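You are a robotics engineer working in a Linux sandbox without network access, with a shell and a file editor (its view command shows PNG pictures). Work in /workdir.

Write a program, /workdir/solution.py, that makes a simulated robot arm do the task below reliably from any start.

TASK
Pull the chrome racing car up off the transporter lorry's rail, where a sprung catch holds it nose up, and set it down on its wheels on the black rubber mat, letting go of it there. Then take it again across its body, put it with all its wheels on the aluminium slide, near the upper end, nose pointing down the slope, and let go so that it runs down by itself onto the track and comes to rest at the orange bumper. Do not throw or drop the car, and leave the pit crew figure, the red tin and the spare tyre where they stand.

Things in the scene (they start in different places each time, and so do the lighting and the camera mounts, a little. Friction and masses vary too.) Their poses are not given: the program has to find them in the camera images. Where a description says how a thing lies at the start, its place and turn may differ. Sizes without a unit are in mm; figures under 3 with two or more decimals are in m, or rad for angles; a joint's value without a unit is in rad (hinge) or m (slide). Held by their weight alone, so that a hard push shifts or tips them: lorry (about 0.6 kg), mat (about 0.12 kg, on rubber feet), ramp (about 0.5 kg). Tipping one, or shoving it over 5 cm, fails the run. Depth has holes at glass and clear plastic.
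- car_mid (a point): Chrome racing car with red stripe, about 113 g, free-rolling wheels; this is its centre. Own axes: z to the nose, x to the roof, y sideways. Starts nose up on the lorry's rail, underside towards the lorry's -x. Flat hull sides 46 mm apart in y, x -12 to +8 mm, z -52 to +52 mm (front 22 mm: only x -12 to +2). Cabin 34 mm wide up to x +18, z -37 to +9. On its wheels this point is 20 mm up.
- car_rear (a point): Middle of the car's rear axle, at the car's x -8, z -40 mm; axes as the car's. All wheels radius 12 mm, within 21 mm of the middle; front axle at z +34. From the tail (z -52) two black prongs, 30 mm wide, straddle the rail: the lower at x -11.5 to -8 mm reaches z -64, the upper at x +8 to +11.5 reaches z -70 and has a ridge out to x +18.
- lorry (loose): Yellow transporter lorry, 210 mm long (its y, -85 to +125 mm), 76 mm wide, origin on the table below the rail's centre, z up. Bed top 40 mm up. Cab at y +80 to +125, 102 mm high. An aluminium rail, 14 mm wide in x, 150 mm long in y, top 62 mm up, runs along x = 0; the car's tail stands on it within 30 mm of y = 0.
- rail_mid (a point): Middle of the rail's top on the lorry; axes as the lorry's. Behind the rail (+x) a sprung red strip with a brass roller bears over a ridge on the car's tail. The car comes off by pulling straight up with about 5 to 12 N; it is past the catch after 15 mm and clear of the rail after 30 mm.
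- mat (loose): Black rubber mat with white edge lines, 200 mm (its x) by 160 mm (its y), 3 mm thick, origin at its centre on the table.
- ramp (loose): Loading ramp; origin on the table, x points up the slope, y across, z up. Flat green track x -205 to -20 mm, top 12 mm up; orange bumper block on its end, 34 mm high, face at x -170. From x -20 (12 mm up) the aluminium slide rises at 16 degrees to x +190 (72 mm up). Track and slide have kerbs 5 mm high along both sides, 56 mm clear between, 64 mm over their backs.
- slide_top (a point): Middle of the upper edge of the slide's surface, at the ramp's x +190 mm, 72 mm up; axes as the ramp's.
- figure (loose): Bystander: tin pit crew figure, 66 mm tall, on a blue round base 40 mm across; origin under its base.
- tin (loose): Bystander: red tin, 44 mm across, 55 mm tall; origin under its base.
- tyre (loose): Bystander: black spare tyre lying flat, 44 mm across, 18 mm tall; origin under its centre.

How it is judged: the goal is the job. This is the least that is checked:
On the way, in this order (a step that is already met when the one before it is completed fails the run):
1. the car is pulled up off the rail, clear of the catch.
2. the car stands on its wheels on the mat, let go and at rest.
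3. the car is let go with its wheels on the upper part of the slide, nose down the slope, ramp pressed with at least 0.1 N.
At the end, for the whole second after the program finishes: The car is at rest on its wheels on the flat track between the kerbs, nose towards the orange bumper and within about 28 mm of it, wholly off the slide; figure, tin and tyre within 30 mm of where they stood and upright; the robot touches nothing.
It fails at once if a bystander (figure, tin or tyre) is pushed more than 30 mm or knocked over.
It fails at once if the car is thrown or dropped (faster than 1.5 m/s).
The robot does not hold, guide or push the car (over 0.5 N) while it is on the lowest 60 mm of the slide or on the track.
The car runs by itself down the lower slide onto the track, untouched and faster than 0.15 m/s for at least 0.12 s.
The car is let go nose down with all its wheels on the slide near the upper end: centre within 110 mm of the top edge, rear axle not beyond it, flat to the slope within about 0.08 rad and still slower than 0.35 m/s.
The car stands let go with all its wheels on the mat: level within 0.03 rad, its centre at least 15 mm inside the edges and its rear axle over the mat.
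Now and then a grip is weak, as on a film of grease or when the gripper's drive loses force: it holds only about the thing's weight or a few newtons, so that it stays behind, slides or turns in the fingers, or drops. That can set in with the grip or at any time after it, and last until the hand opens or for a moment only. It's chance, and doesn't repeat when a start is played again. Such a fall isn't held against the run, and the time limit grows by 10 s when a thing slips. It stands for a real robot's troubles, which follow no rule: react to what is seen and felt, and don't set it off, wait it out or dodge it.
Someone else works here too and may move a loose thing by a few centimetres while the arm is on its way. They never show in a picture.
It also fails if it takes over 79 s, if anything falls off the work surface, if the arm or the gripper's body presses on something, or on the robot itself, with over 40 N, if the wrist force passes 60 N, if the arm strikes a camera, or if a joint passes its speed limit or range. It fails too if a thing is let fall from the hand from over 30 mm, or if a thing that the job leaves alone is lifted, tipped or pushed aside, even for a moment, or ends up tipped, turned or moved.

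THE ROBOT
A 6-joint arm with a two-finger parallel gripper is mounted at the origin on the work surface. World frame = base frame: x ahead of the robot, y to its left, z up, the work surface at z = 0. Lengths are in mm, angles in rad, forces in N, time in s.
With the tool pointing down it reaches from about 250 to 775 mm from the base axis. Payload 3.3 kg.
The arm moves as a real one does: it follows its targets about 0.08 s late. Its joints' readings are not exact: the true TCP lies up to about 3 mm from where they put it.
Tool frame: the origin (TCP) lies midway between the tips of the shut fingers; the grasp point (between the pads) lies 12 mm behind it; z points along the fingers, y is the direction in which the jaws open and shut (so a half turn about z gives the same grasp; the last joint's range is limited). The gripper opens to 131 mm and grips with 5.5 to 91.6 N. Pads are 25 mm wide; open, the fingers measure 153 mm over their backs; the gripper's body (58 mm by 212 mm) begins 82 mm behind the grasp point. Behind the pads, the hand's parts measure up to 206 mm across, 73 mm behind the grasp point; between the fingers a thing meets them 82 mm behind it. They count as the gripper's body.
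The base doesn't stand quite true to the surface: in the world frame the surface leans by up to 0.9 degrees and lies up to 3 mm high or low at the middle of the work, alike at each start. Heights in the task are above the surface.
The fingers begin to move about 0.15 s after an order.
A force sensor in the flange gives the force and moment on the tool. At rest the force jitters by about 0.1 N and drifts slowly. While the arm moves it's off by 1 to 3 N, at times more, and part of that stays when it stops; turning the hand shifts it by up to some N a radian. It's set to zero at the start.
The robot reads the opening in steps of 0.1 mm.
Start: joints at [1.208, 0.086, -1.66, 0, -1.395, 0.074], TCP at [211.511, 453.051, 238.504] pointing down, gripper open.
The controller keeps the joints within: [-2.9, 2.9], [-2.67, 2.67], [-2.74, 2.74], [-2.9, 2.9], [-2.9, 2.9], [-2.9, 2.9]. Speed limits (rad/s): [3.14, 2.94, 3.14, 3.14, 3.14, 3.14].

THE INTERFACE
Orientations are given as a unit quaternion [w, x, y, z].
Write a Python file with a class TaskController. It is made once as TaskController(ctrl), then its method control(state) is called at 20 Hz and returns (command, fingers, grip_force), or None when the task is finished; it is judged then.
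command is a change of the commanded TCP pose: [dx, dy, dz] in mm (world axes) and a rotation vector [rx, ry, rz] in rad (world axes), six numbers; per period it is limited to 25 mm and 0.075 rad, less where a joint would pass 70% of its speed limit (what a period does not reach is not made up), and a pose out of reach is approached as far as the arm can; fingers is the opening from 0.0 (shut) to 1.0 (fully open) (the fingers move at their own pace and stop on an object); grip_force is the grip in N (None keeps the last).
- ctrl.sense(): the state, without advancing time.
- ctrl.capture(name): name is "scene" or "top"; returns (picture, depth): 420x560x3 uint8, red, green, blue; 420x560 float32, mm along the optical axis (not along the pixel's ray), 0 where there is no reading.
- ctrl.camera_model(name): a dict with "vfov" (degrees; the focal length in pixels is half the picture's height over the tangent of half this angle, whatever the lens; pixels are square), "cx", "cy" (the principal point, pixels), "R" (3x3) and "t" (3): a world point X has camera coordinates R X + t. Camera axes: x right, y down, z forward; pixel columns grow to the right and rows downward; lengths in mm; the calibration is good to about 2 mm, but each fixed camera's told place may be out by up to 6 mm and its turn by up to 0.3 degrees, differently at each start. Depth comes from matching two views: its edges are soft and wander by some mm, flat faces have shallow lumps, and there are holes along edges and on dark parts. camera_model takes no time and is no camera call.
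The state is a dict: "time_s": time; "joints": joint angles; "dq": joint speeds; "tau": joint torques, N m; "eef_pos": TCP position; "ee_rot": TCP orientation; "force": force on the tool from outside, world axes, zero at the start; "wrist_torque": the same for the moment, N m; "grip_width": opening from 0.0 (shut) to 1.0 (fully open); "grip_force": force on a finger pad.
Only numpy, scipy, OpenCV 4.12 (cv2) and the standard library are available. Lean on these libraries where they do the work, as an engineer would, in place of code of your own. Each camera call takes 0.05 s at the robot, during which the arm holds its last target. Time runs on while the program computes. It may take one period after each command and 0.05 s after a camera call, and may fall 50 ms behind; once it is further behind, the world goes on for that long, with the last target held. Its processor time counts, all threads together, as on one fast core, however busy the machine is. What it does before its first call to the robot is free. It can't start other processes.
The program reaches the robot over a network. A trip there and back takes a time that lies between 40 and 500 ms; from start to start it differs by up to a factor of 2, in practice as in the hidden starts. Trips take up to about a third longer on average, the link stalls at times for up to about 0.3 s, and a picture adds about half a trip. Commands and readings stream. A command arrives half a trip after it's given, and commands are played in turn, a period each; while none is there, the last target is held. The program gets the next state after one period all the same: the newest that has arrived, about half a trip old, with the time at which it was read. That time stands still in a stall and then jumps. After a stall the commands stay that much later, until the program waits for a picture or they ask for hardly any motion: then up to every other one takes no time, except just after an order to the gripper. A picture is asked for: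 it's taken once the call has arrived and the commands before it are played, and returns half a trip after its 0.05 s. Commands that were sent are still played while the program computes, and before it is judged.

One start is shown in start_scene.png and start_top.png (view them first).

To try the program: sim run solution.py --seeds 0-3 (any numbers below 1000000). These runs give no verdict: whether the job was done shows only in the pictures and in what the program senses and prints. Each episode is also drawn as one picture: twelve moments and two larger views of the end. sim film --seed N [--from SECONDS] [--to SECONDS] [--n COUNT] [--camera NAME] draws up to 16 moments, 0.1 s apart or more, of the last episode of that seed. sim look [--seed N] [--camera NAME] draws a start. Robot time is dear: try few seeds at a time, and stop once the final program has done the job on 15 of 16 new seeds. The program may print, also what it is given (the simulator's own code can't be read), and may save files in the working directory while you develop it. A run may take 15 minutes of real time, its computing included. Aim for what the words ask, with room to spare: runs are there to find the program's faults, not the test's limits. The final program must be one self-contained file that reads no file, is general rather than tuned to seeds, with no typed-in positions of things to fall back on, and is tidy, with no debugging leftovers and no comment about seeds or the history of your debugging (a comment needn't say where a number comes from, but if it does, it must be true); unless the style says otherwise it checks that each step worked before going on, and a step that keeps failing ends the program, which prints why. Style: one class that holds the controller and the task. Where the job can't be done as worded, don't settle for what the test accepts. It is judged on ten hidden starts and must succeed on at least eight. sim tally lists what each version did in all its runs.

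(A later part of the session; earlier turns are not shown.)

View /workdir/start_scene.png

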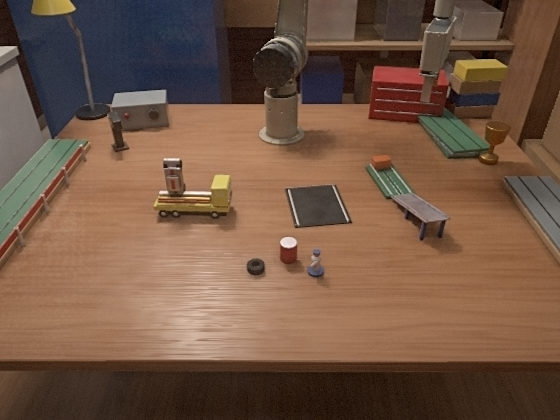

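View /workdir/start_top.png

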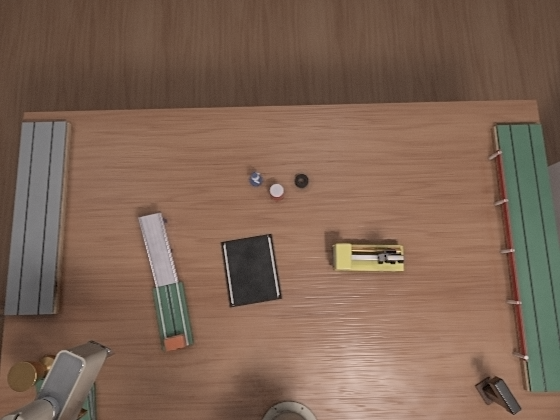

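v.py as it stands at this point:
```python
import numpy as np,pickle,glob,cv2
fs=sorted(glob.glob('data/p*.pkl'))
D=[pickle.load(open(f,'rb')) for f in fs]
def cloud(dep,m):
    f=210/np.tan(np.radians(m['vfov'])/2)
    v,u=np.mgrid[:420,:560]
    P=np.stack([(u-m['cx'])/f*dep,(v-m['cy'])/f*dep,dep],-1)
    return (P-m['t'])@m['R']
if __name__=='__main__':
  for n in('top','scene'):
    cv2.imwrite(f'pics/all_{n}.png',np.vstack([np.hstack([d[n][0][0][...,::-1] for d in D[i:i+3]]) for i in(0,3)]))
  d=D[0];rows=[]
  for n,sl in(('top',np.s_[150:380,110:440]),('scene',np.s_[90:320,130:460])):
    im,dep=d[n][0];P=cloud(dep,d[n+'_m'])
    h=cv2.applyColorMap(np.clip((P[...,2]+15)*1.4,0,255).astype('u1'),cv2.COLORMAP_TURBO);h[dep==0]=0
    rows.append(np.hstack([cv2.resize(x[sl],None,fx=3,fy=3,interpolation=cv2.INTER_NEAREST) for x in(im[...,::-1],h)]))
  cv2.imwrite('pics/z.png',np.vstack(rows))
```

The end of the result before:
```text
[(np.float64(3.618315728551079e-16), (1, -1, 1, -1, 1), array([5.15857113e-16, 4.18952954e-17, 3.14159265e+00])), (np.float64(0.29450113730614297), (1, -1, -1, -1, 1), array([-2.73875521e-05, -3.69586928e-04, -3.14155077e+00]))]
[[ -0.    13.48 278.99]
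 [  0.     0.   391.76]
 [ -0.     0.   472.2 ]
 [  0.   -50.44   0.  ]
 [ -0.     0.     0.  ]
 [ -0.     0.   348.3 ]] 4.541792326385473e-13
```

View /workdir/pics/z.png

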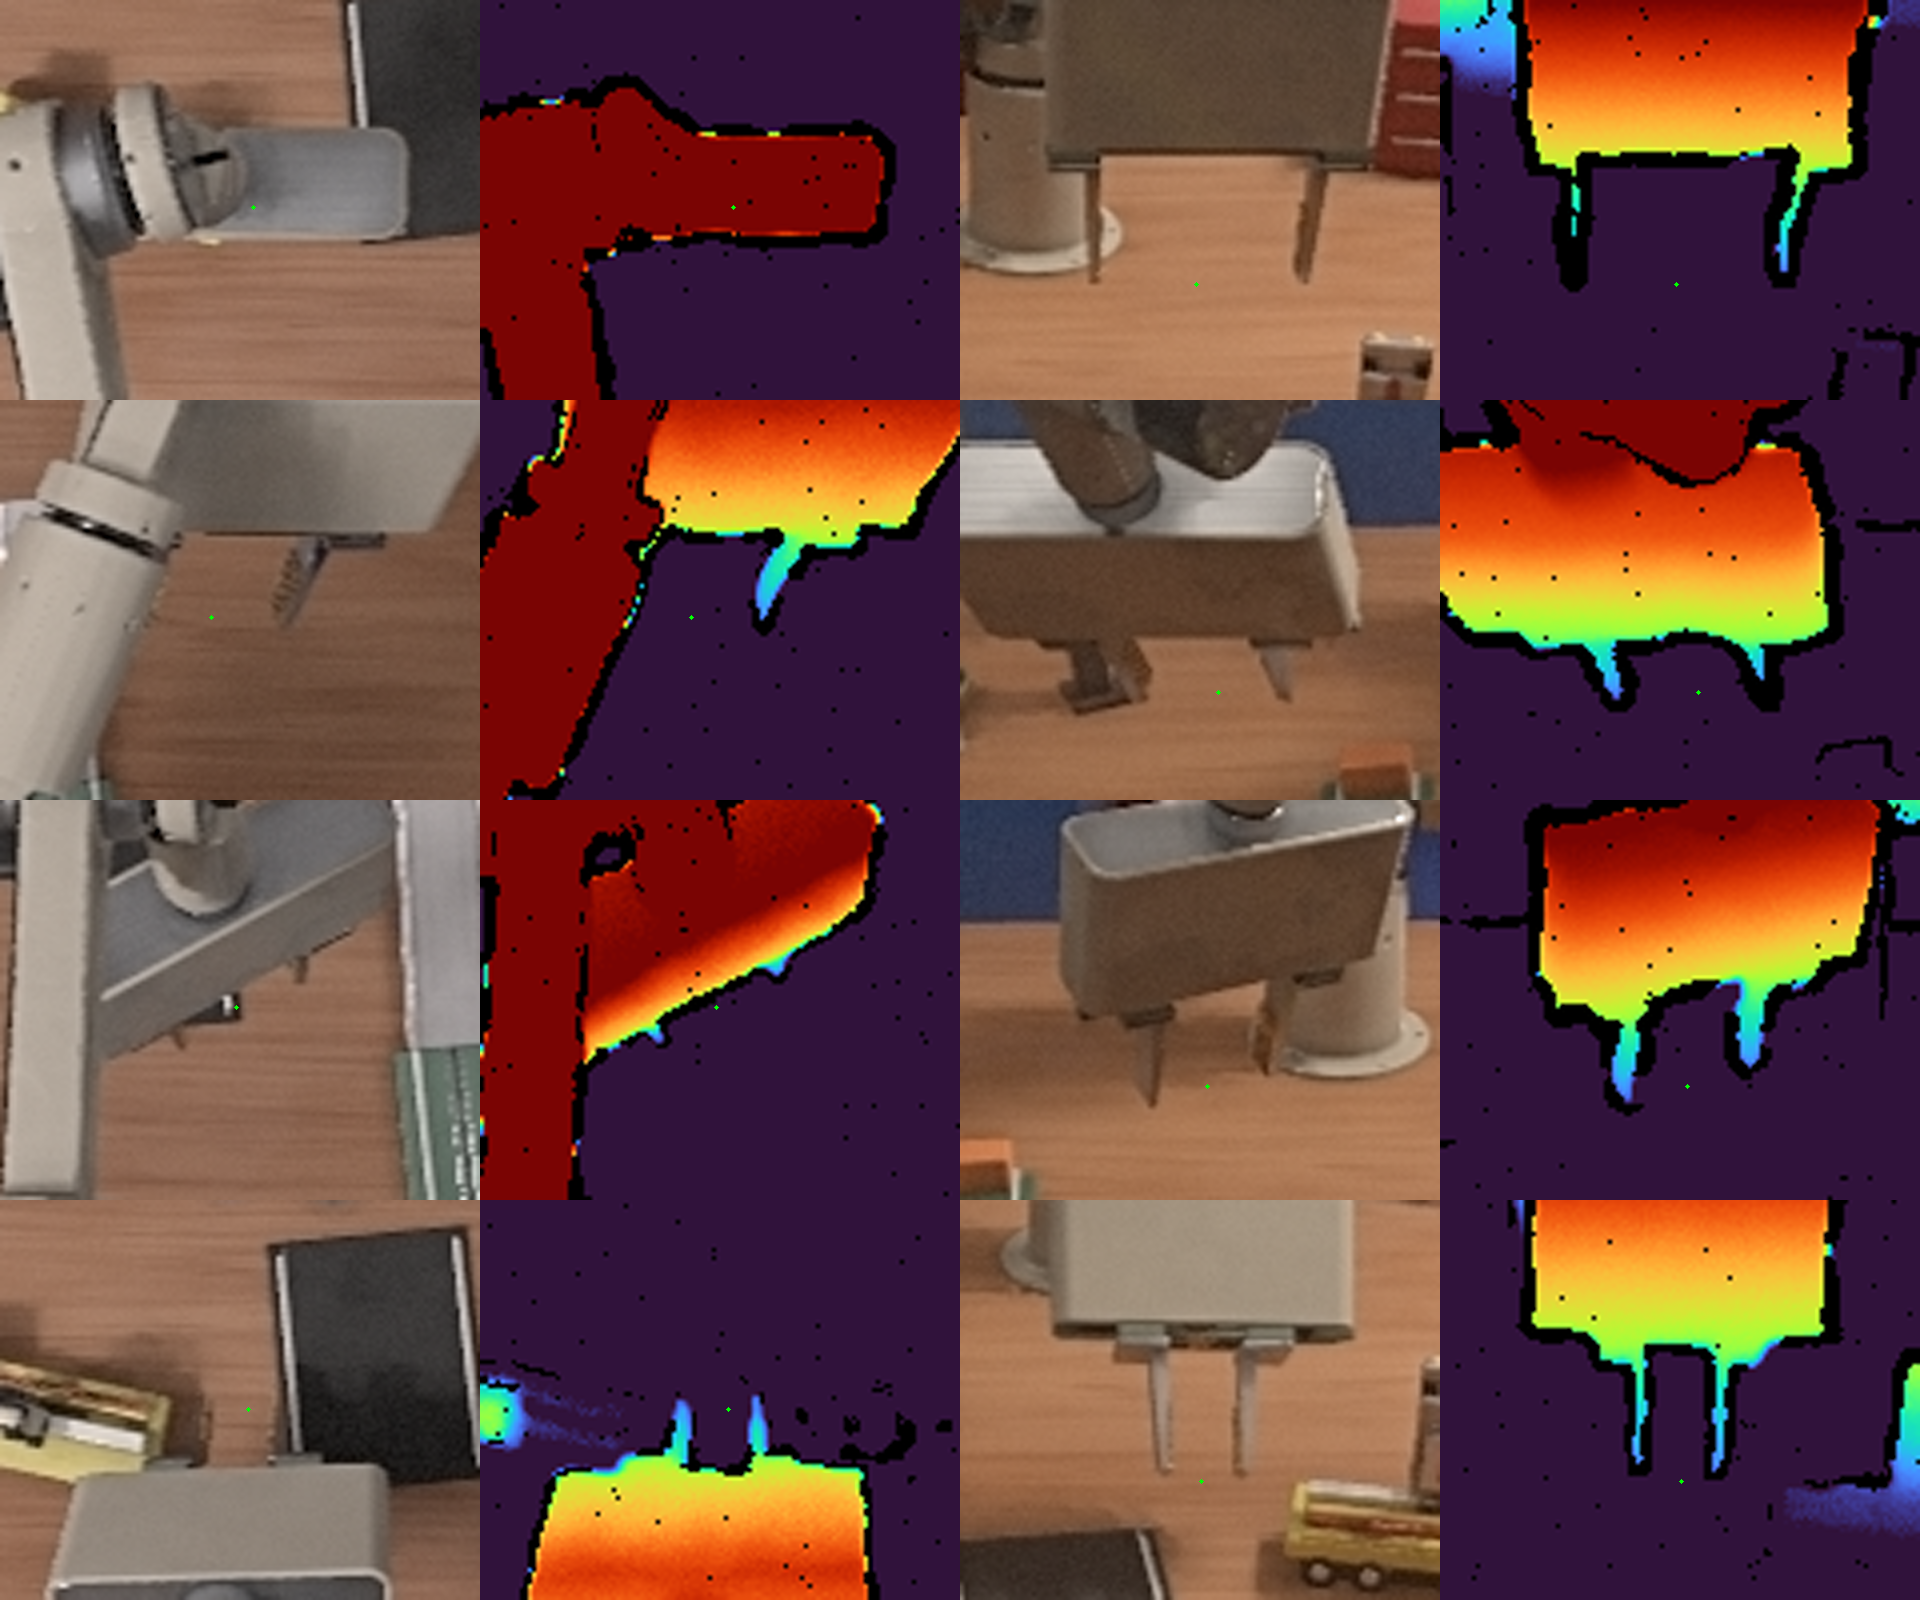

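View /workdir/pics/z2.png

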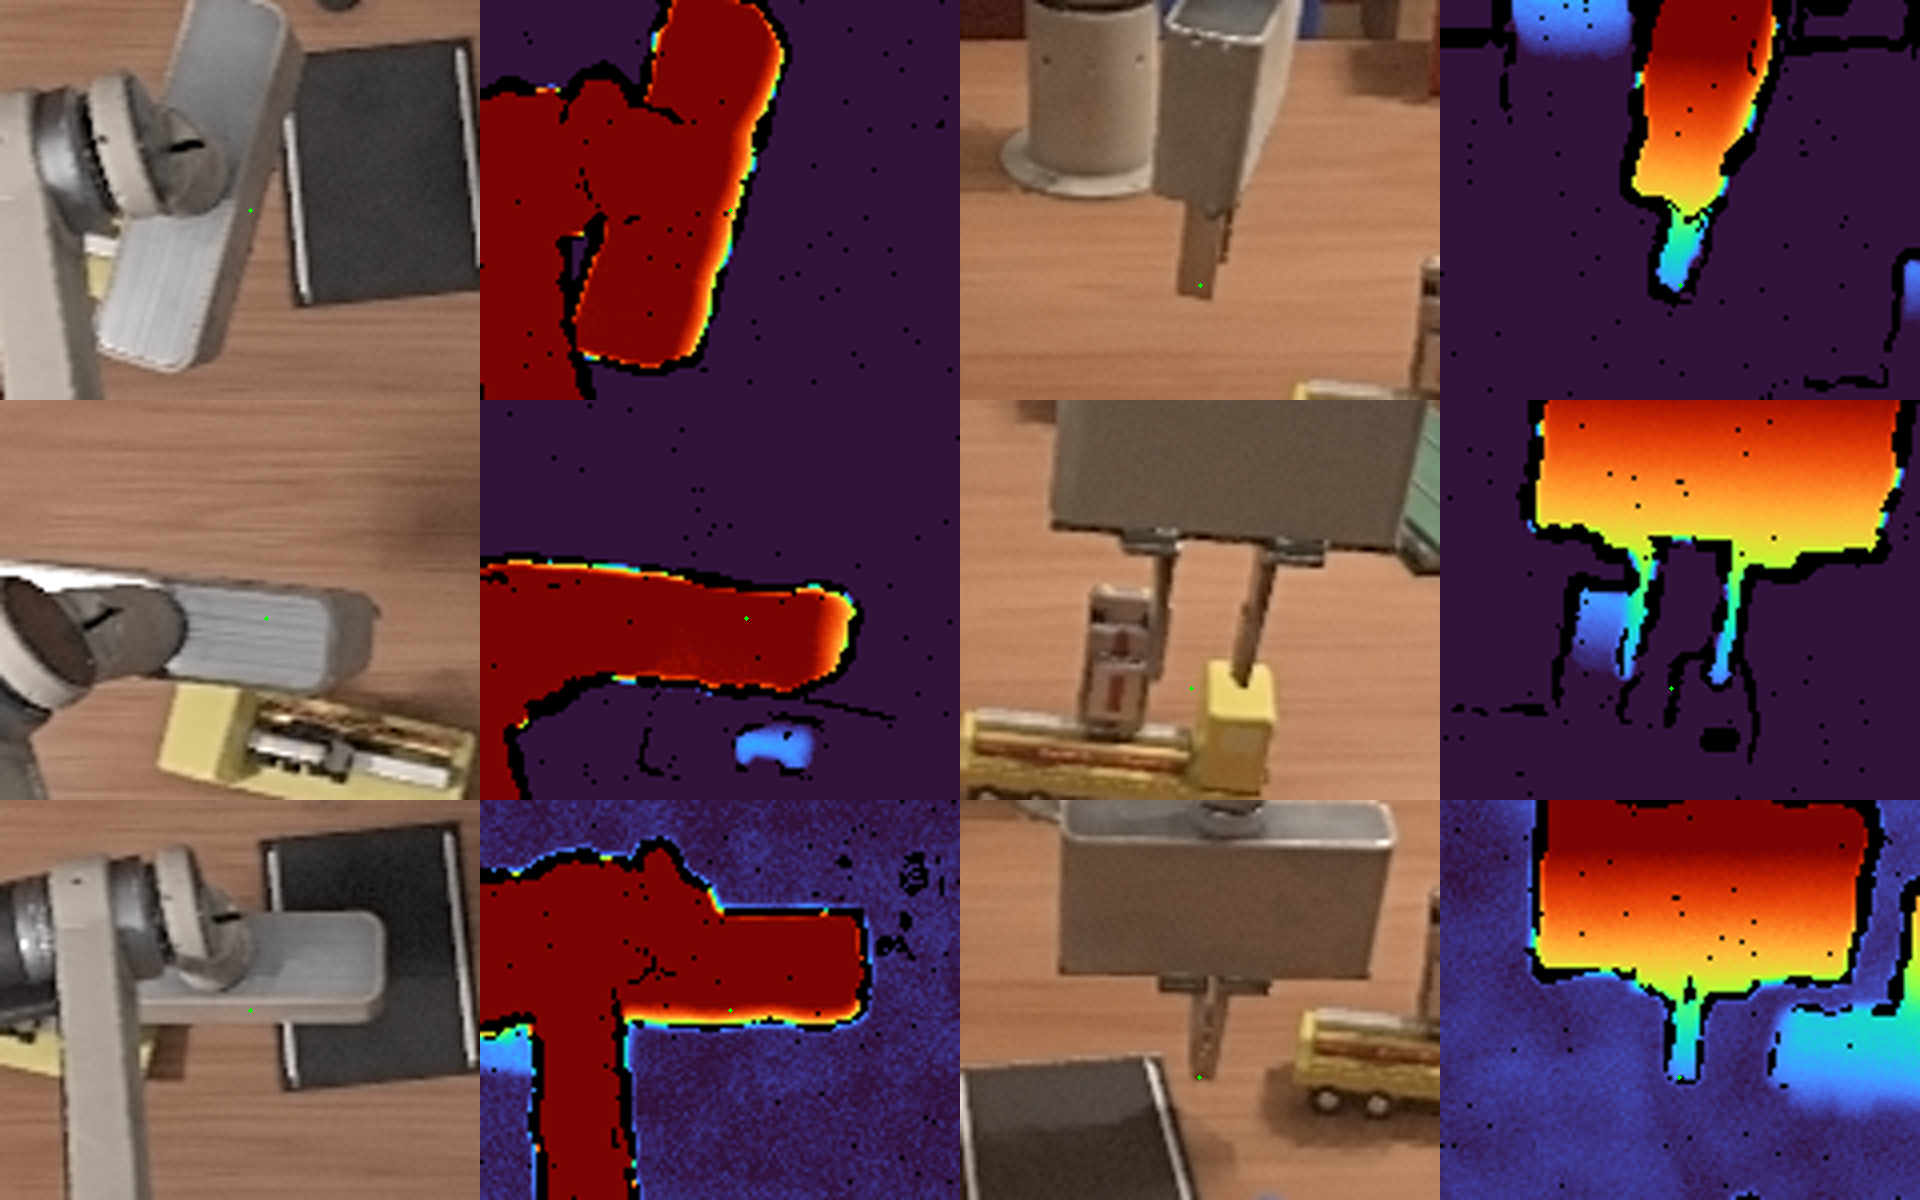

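```bash
cd /workdir; cat > k2.py <<'E'
from v import *
from scipy.spatial.transform import Rotation as Ro
from scipy.optimize import least_squares
from scipy import ndimage as ni
log,shots,M=pickle.load(open('data/k.pkl','rb'))
ims=[]
for n in('top','scene'):
  img=np.zeros((600,1200,3),'u1')
  for i,(st,sh) in enumerate(shots[:7]):
    dep=sh[n][1];P=cloud(dep,M[n])[dep>0];q=st['ee_rot'];L=Ro.from_quat([*q[1:],q[0]]).inv().apply(P-st['eef_pos'])
    L=L[(abs(L[:,0])<60)&(abs(L[:,1])<140)&(L[:,2]<10)&(L[:,2]>-280)]
    c=cv2.applyColorMap(np.array([[30+i*33]],'u1'),cv2.COLORMAP_TURBO)[0,0]
    img[(L[:,2]*2+570).astype(int),(L[:,1]*2+300).astype(int)]=c
    img[(L[:,2]*2+570).astype(int),(L[:,0]*2+730).astype(int)]=c
    k=(L[:,2]>-200)&(L[:,2]<-94);img[(L[k,1]*2+300).astype(int),(L[k,0]*2+1030).astype(int)]=c
  cv2.rectangle(img,(300-212,570-188),(300+212,570-368),(255,255,255));cv2.rectangle(img,(730-58,570-188),(730+58,570-368),(255,255,255));cv2.rectangle(img,(1030-58,88),(1030+58,512),(255,255,255))
  ims.append(img)
cv2.imwrite('pics/z.png',np.vstack(ims))
# table edge straightness
for d in D:
  for n,rows,cols in(('top',(80,125),range(80,480,20)),('scene',(340,375),range(10,550,20))):
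    dep=d[n][0][1];g=d[n][0][0].astype(float).sum(2);P=cloud(dep,d[n+'_m']);pts=[]
    for u in cols:
        on=(abs(P[rows[0]:rows[1],u,2])<14);idx=np.where(on)[0]
        v0=rows[0]+(idx.min() if n=='top' else idx.max())
        pr=abs(np.gradient(g[v0-5:v0+6,u-3:u+4].mean(1)));j=1+pr[1:-1].argmax();pts.append((u,v0-5+j+.5*(pr[j-1]-pr[j+1])/(pr[j-1]-2*pr[j]+pr[j+1])))
    pts=np.array(pts);x=(pts[:,0]-280)/280
    c=least_squares(lambda c:np.polyval(c,x)-pts[:,1],np.polyfit(x,pts[:,1],2),loss='cauchy',f_scale=.3).x;print(n,c.round(2),np.median(abs(np.polyval(c,x)-pts[:,1])).round(2))
def fk(q):
    R=np.eye(3);p=np.zeros(3)
    for a,s,o,x in zip('zyyzyz',(1,1,-1,1,-1,1),([0,13.48,278.99],[0,0,391.76],[0,0,472.2],[0,-50.44,0],[0,0,0],[0,0,348.3]),q):
        R=R@Ro.from_euler(a,s*x).as_matrix();p=p+R@o
    return p,R@np.diag([-1,-1,1])
def tool(yaw,tilt): return (Ro.from_euler('z',yaw)*Ro.from_euler('y',-tilt)*Ro.from_euler('x',np.pi)).as_matrix()
def ik(p,R,q):
    def f(q):
        a,b=fk(q);return np.r_[a-p,300*Ro.from_matrix(b@R.T).as_rotvec()]
    r=least_squares(f,q);return r.x,r.cost
for r in(450,530,620):
 for tilt in(.8,1.05):
  for yaw in(-.9,-.6,-.3,.3,.6,.9):
    q=np.array([0,.3,-1.7,0,-1.1,0])
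    for t in np.linspace(0,1,8): q,c=ik([r,0,20],tool(yaw,tilt*t),q)
    print(r,tilt,yaw,q.round(2),round(c,2))
E
python3 k2.py
```

View /workdir/pics/z.png

```text
top [7.000e-02 2.720e+00 9.311e+01] 0.09
scene [ -0.51  -0.6  361.43] 0.11
top [ 0.12 -2.61 96.74] 0.08
scene [ 10.58   5.24 360.39] 1.87
top [  0.48   3.81 100.98] 0.07
scene [ -1.86   2.55 359.25] 1.81
top [4.0000e-02 7.3200e+00 1.0248e+02] 0.12
scene [-2.3000e-01 -7.0800e+00  3.4858e+02] 0.21
top [ -0.31  -6.58 108.05] 0.11
scene [  6.75  10.3  362.4 ] 1.29
top [ 5.3000e-01 -1.0000e-02  1.0033e+02] 0.12
scene [ -1.32  -0.99 355.62] 0.27
450 0.8 -0.9 [ 0.6   0.24 -2.42 -1.2  -0.87  2.5 ] 0.0
450 0.8 -0.6 [ 0.47  0.09 -2.61 -1.6  -0.68  2.51] 0.0
450 0.8 -0.3 [ 0.12 -0.06 -2.74 -2.34 -0.42  2.68] 0.0
450 0.8 0.3 [-0.4  -0.05 -2.55  1.61 -0.48 -2.15] 0.0
450 0.8 0.6 [-0.53  0.09 -2.4   1.31 -0.73 -2.2 ] 0.0
450 0.8 0.9 [-0.56  0.24 -2.23  1.09 -0.93 -2.26] 0.0
450 1.05 -0.9 [ 0.73  0.45 -2.4  -1.36 -1.09  2.81] 0.0
450 1.05 -0.6 [ 0.6   0.34 -2.62 -1.83 -0.99  2.94] 0.0
450 1.05 -0.3 [ 0.19  0.24 -2.78 -2.61 -0.95  3.07] 0.0
450 1.05 0.3 [-0.69  0.24 -2.62  1.98 -0.91 -2.84] 0.0
450 1.05 0.6 [-0.75  0.34 -2.41  1.55 -1.01 -2.69] 0.0
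450 1.05 0.9 [-0.73  0.45 -2.19  1.26 -1.14 -2.59] 0.0
530 0.8 -0.9 [ 0.49  0.37 -2.24 -1.24 -0.84  2.4 ] 0.0
530 0.8 -0.6 [ 0.36  0.24 -2.43 -1.65 -0.63  2.45] 0.0
530 0.8 -0.3 [ 0.08  0.13 -2.54 -2.37 -0.39  2.69] 0.0
530 0.8 0.3 [-0.31  0.13 -2.35  1.67 -0.43 -2.13] 0.0
530 0.8 0.6 [-0.42  0.24 -2.22  1.33 -0.68 -2.11] 0.0
530 0.8 0.9 [-0.46  0.37 -2.04  1.1  -0.9  -2.16] 0.0
530 1.05 -0.9 [ 0.59  0.53 -2.24 -1.44 -1.06  2.72] 0.0
530 1.05 -0.6 [ 0.45  0.42 -2.46 -1.94 -0.94  2.86] 0.0
530 1.05 -0.3 [ 0.13  0.33 -2.6  -2.65 -0.86  3.02] 0.0
530 1.05 0.3 [-0.51  0.33 -2.45  2.12 -0.83 -2.78] 0.0
530 1.05 0.6 [-0.6   0.42 -2.25  1.64 -0.94 -2.59] 0.0
530 1.05 0.9 [-0.61  0.54 -2.03  1.32 -1.11 -2.49] 0.0
620 0.8 -0.9 [ 0.41  0.51 -2.01 -1.22 -0.83  2.28] 0.0
620 0.8 -0.6 [ 0.29  0.39 -2.21 -1.62 -0.59  2.34] 0.0
620 0.8 -0.3 [ 0.07  0.3  -2.32 -2.3  -0.35  2.59] 0.0
620 0.8 0.3 [-0.23  0.3  -2.12  1.6  -0.37 -1.99] 0.0
620 0.8 0.6 [-0.33  0.39 -2.    1.3  -0.64 -1.98] 0.0
620 0.8 0.9 [-0.38  0.51 -1.82  1.08 -0.89 -2.04] 0.0
620 1.05 -0.9 [ 0.48  0.64 -2.03 -1.48 -1.03  2.6 ] 0.0
620 1.05 -0.6 [ 0.35  0.52 -2.26 -1.97 -0.87  2.75] 0.0
620 1.05 -0.3 [ 0.09  0.44 -2.38 -2.64 -0.76  2.96] 0.0
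620 1.05 0.3 [-0.39  0.44 -2.24  2.17 -0.73 -2.7 ] 0.0
620 1.05 0.6 [-0.48  0.52 -2.05  1.67 -0.88 -2.48] 0.0
620 1.05 0.9 [-0.51  0.64 -1.82  1.34 -1.07 -2.36] 0.0
```

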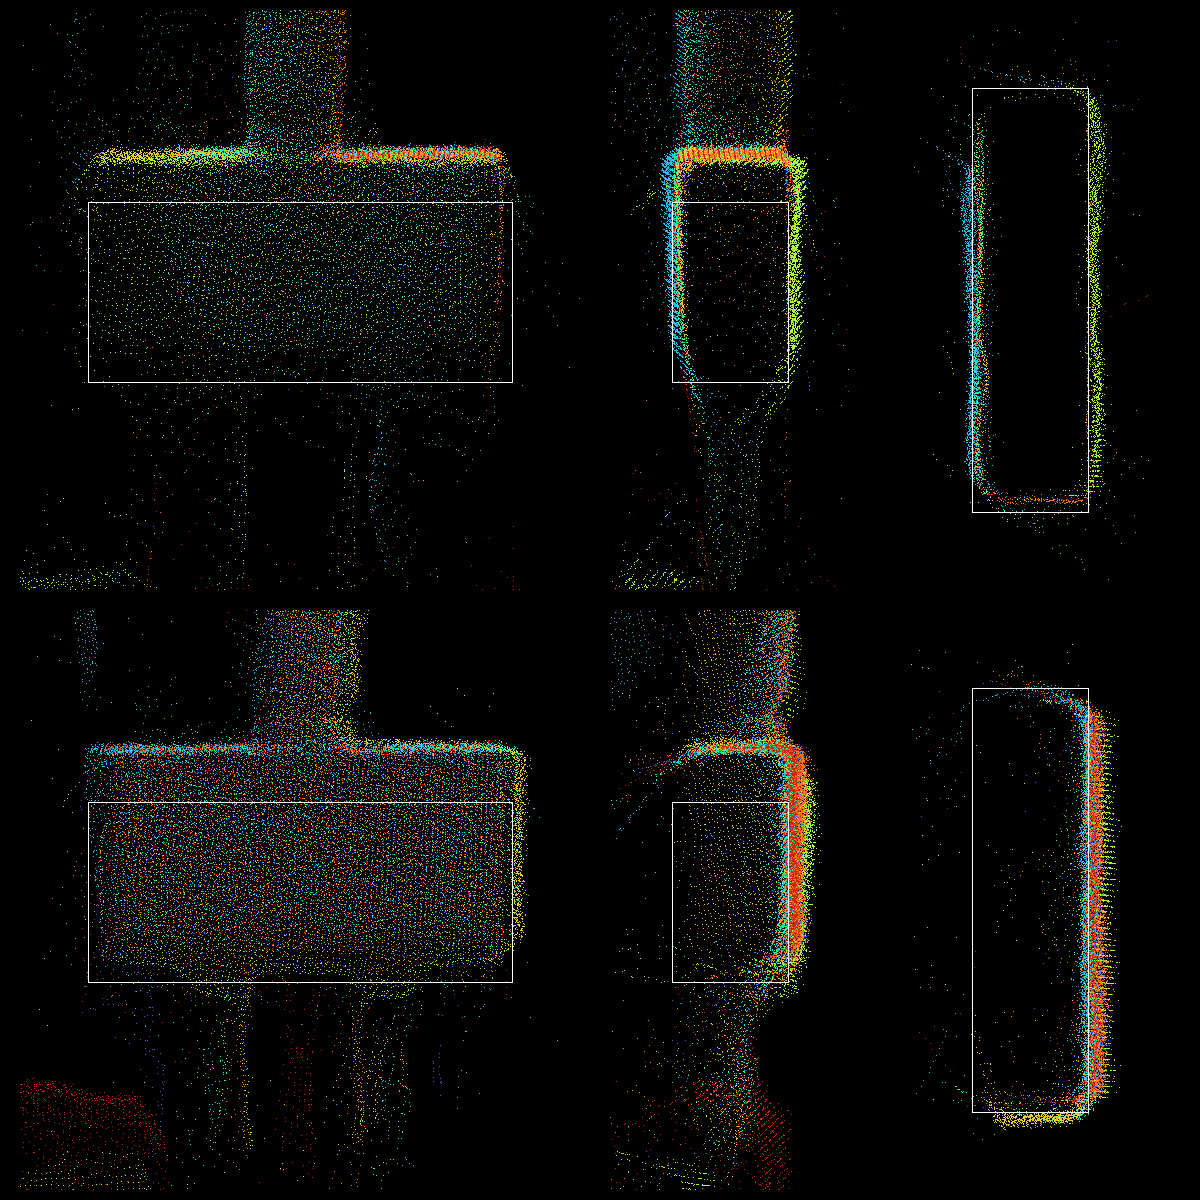

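```bash
cd /workdir; cat > o.py <<'E'
from v import *
def level(dep,m):
    P=cloud(dep,m);k=(dep>0)&(P[...,0]>150)&(P[...,0]<900)&(abs(P[...,1])<550)&(abs(P[...,2])<20)
    Q=P[k];A=np.c_[Q[:,:2],np.ones(len(Q))];w=np.ones(len(Q),bool)
    for i in range(5):
        c=np.linalg.lstsq(A[w],Q[w,2],rcond=None)[0];r=Q[:,2]-A@c;w=abs(r)<2.5*r[w].std()
    return c
def proj(X,m):
    c=np.asarray(X)@m['R'].T+m['t'];f=210/np.tan(np.radians(m['vfov'])/2);return c[...,:2]/c[...,2:]*f+[m['cx'],m['cy']]
out=[];out2=[]
for d in D:
    m=d['top_m'];im,dep=d['top'][0];c=level(dep,m);P=cloud(dep,m);H=P[...,2]-P[...,0]*c[0]-P[...,1]*c[1]-c[2]
    k=(dep>0)&(cv2.blur(H,(3,3))>7)&(H<200)&(P[...,0]>130)&(P[...,0]<900)&(abs(P[...,1])<520)
    n,lab,stt,_=cv2.connectedComponentsWithStats(k.astype('u1'))
    for i in range(1,n):
        if stt[i,4]<300: continue
        Q=P[lab==i];h=H[lab==i];(cx,cy),(a,b),an=cv2.minAreaRect(Q[:,:2].astype('f4'));an=np.radians(an)+(np.pi/2 if b>a else 0);L=max(a,b);print(round(L),round(min(a,b)),round(np.percentile(h,99)),round(cx),round(cy))
        e=np.array([np.cos(an),np.sin(an)])
        if L>350:
            e=e*np.sign(e[0]);o=np.array([cx,cy])+7.5*e;y,x=np.mgrid[60:-60:-.5,-220:210:.5];z=np.where(x<-170,34,np.maximum(12,12+(x+20)*np.tan(np.radians(16))+3));O=out
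        elif L>190:
            e=e*np.sign(e[1]);o=np.array([cx,cy])-20*e;y,x=np.mgrid[60:-60:-.5,-100:140:.5];z=np.where(x>76,102,40);O=out2
        else: continue
        X=o[0]+x*e[0]-y*e[1];Y=o[1]+x*e[1]+y*e[0];uv=proj(np.stack([X,Y,z+X*c[0]+Y*c[1]+c[2]],-1),m).astype('f4')
        r=cv2.remap(im[...,::-1],uv,None,cv2.INTER_CUBIC)
        r[::20,:6]=255;r[:6,::20]=255;O.append(r)
cv2.imwrite('pics/z.png',np.hstack([np.vstack(out),np.vstack(out2)]))
E
python3 o.py
```

View /workdir/pics/z.png

```text
229 99 163 586 -335
426 102 69 408 323
429 105 69 496 -165
262 94 163 577 348
427 97 69 478 -283
248 97 163 524 254
437 106 70 382 316
232 98 162 551 -232
436 109 70 496 -243
254 94 164 554 260
429 96 70 448 254
235 101 163 462 -341
```

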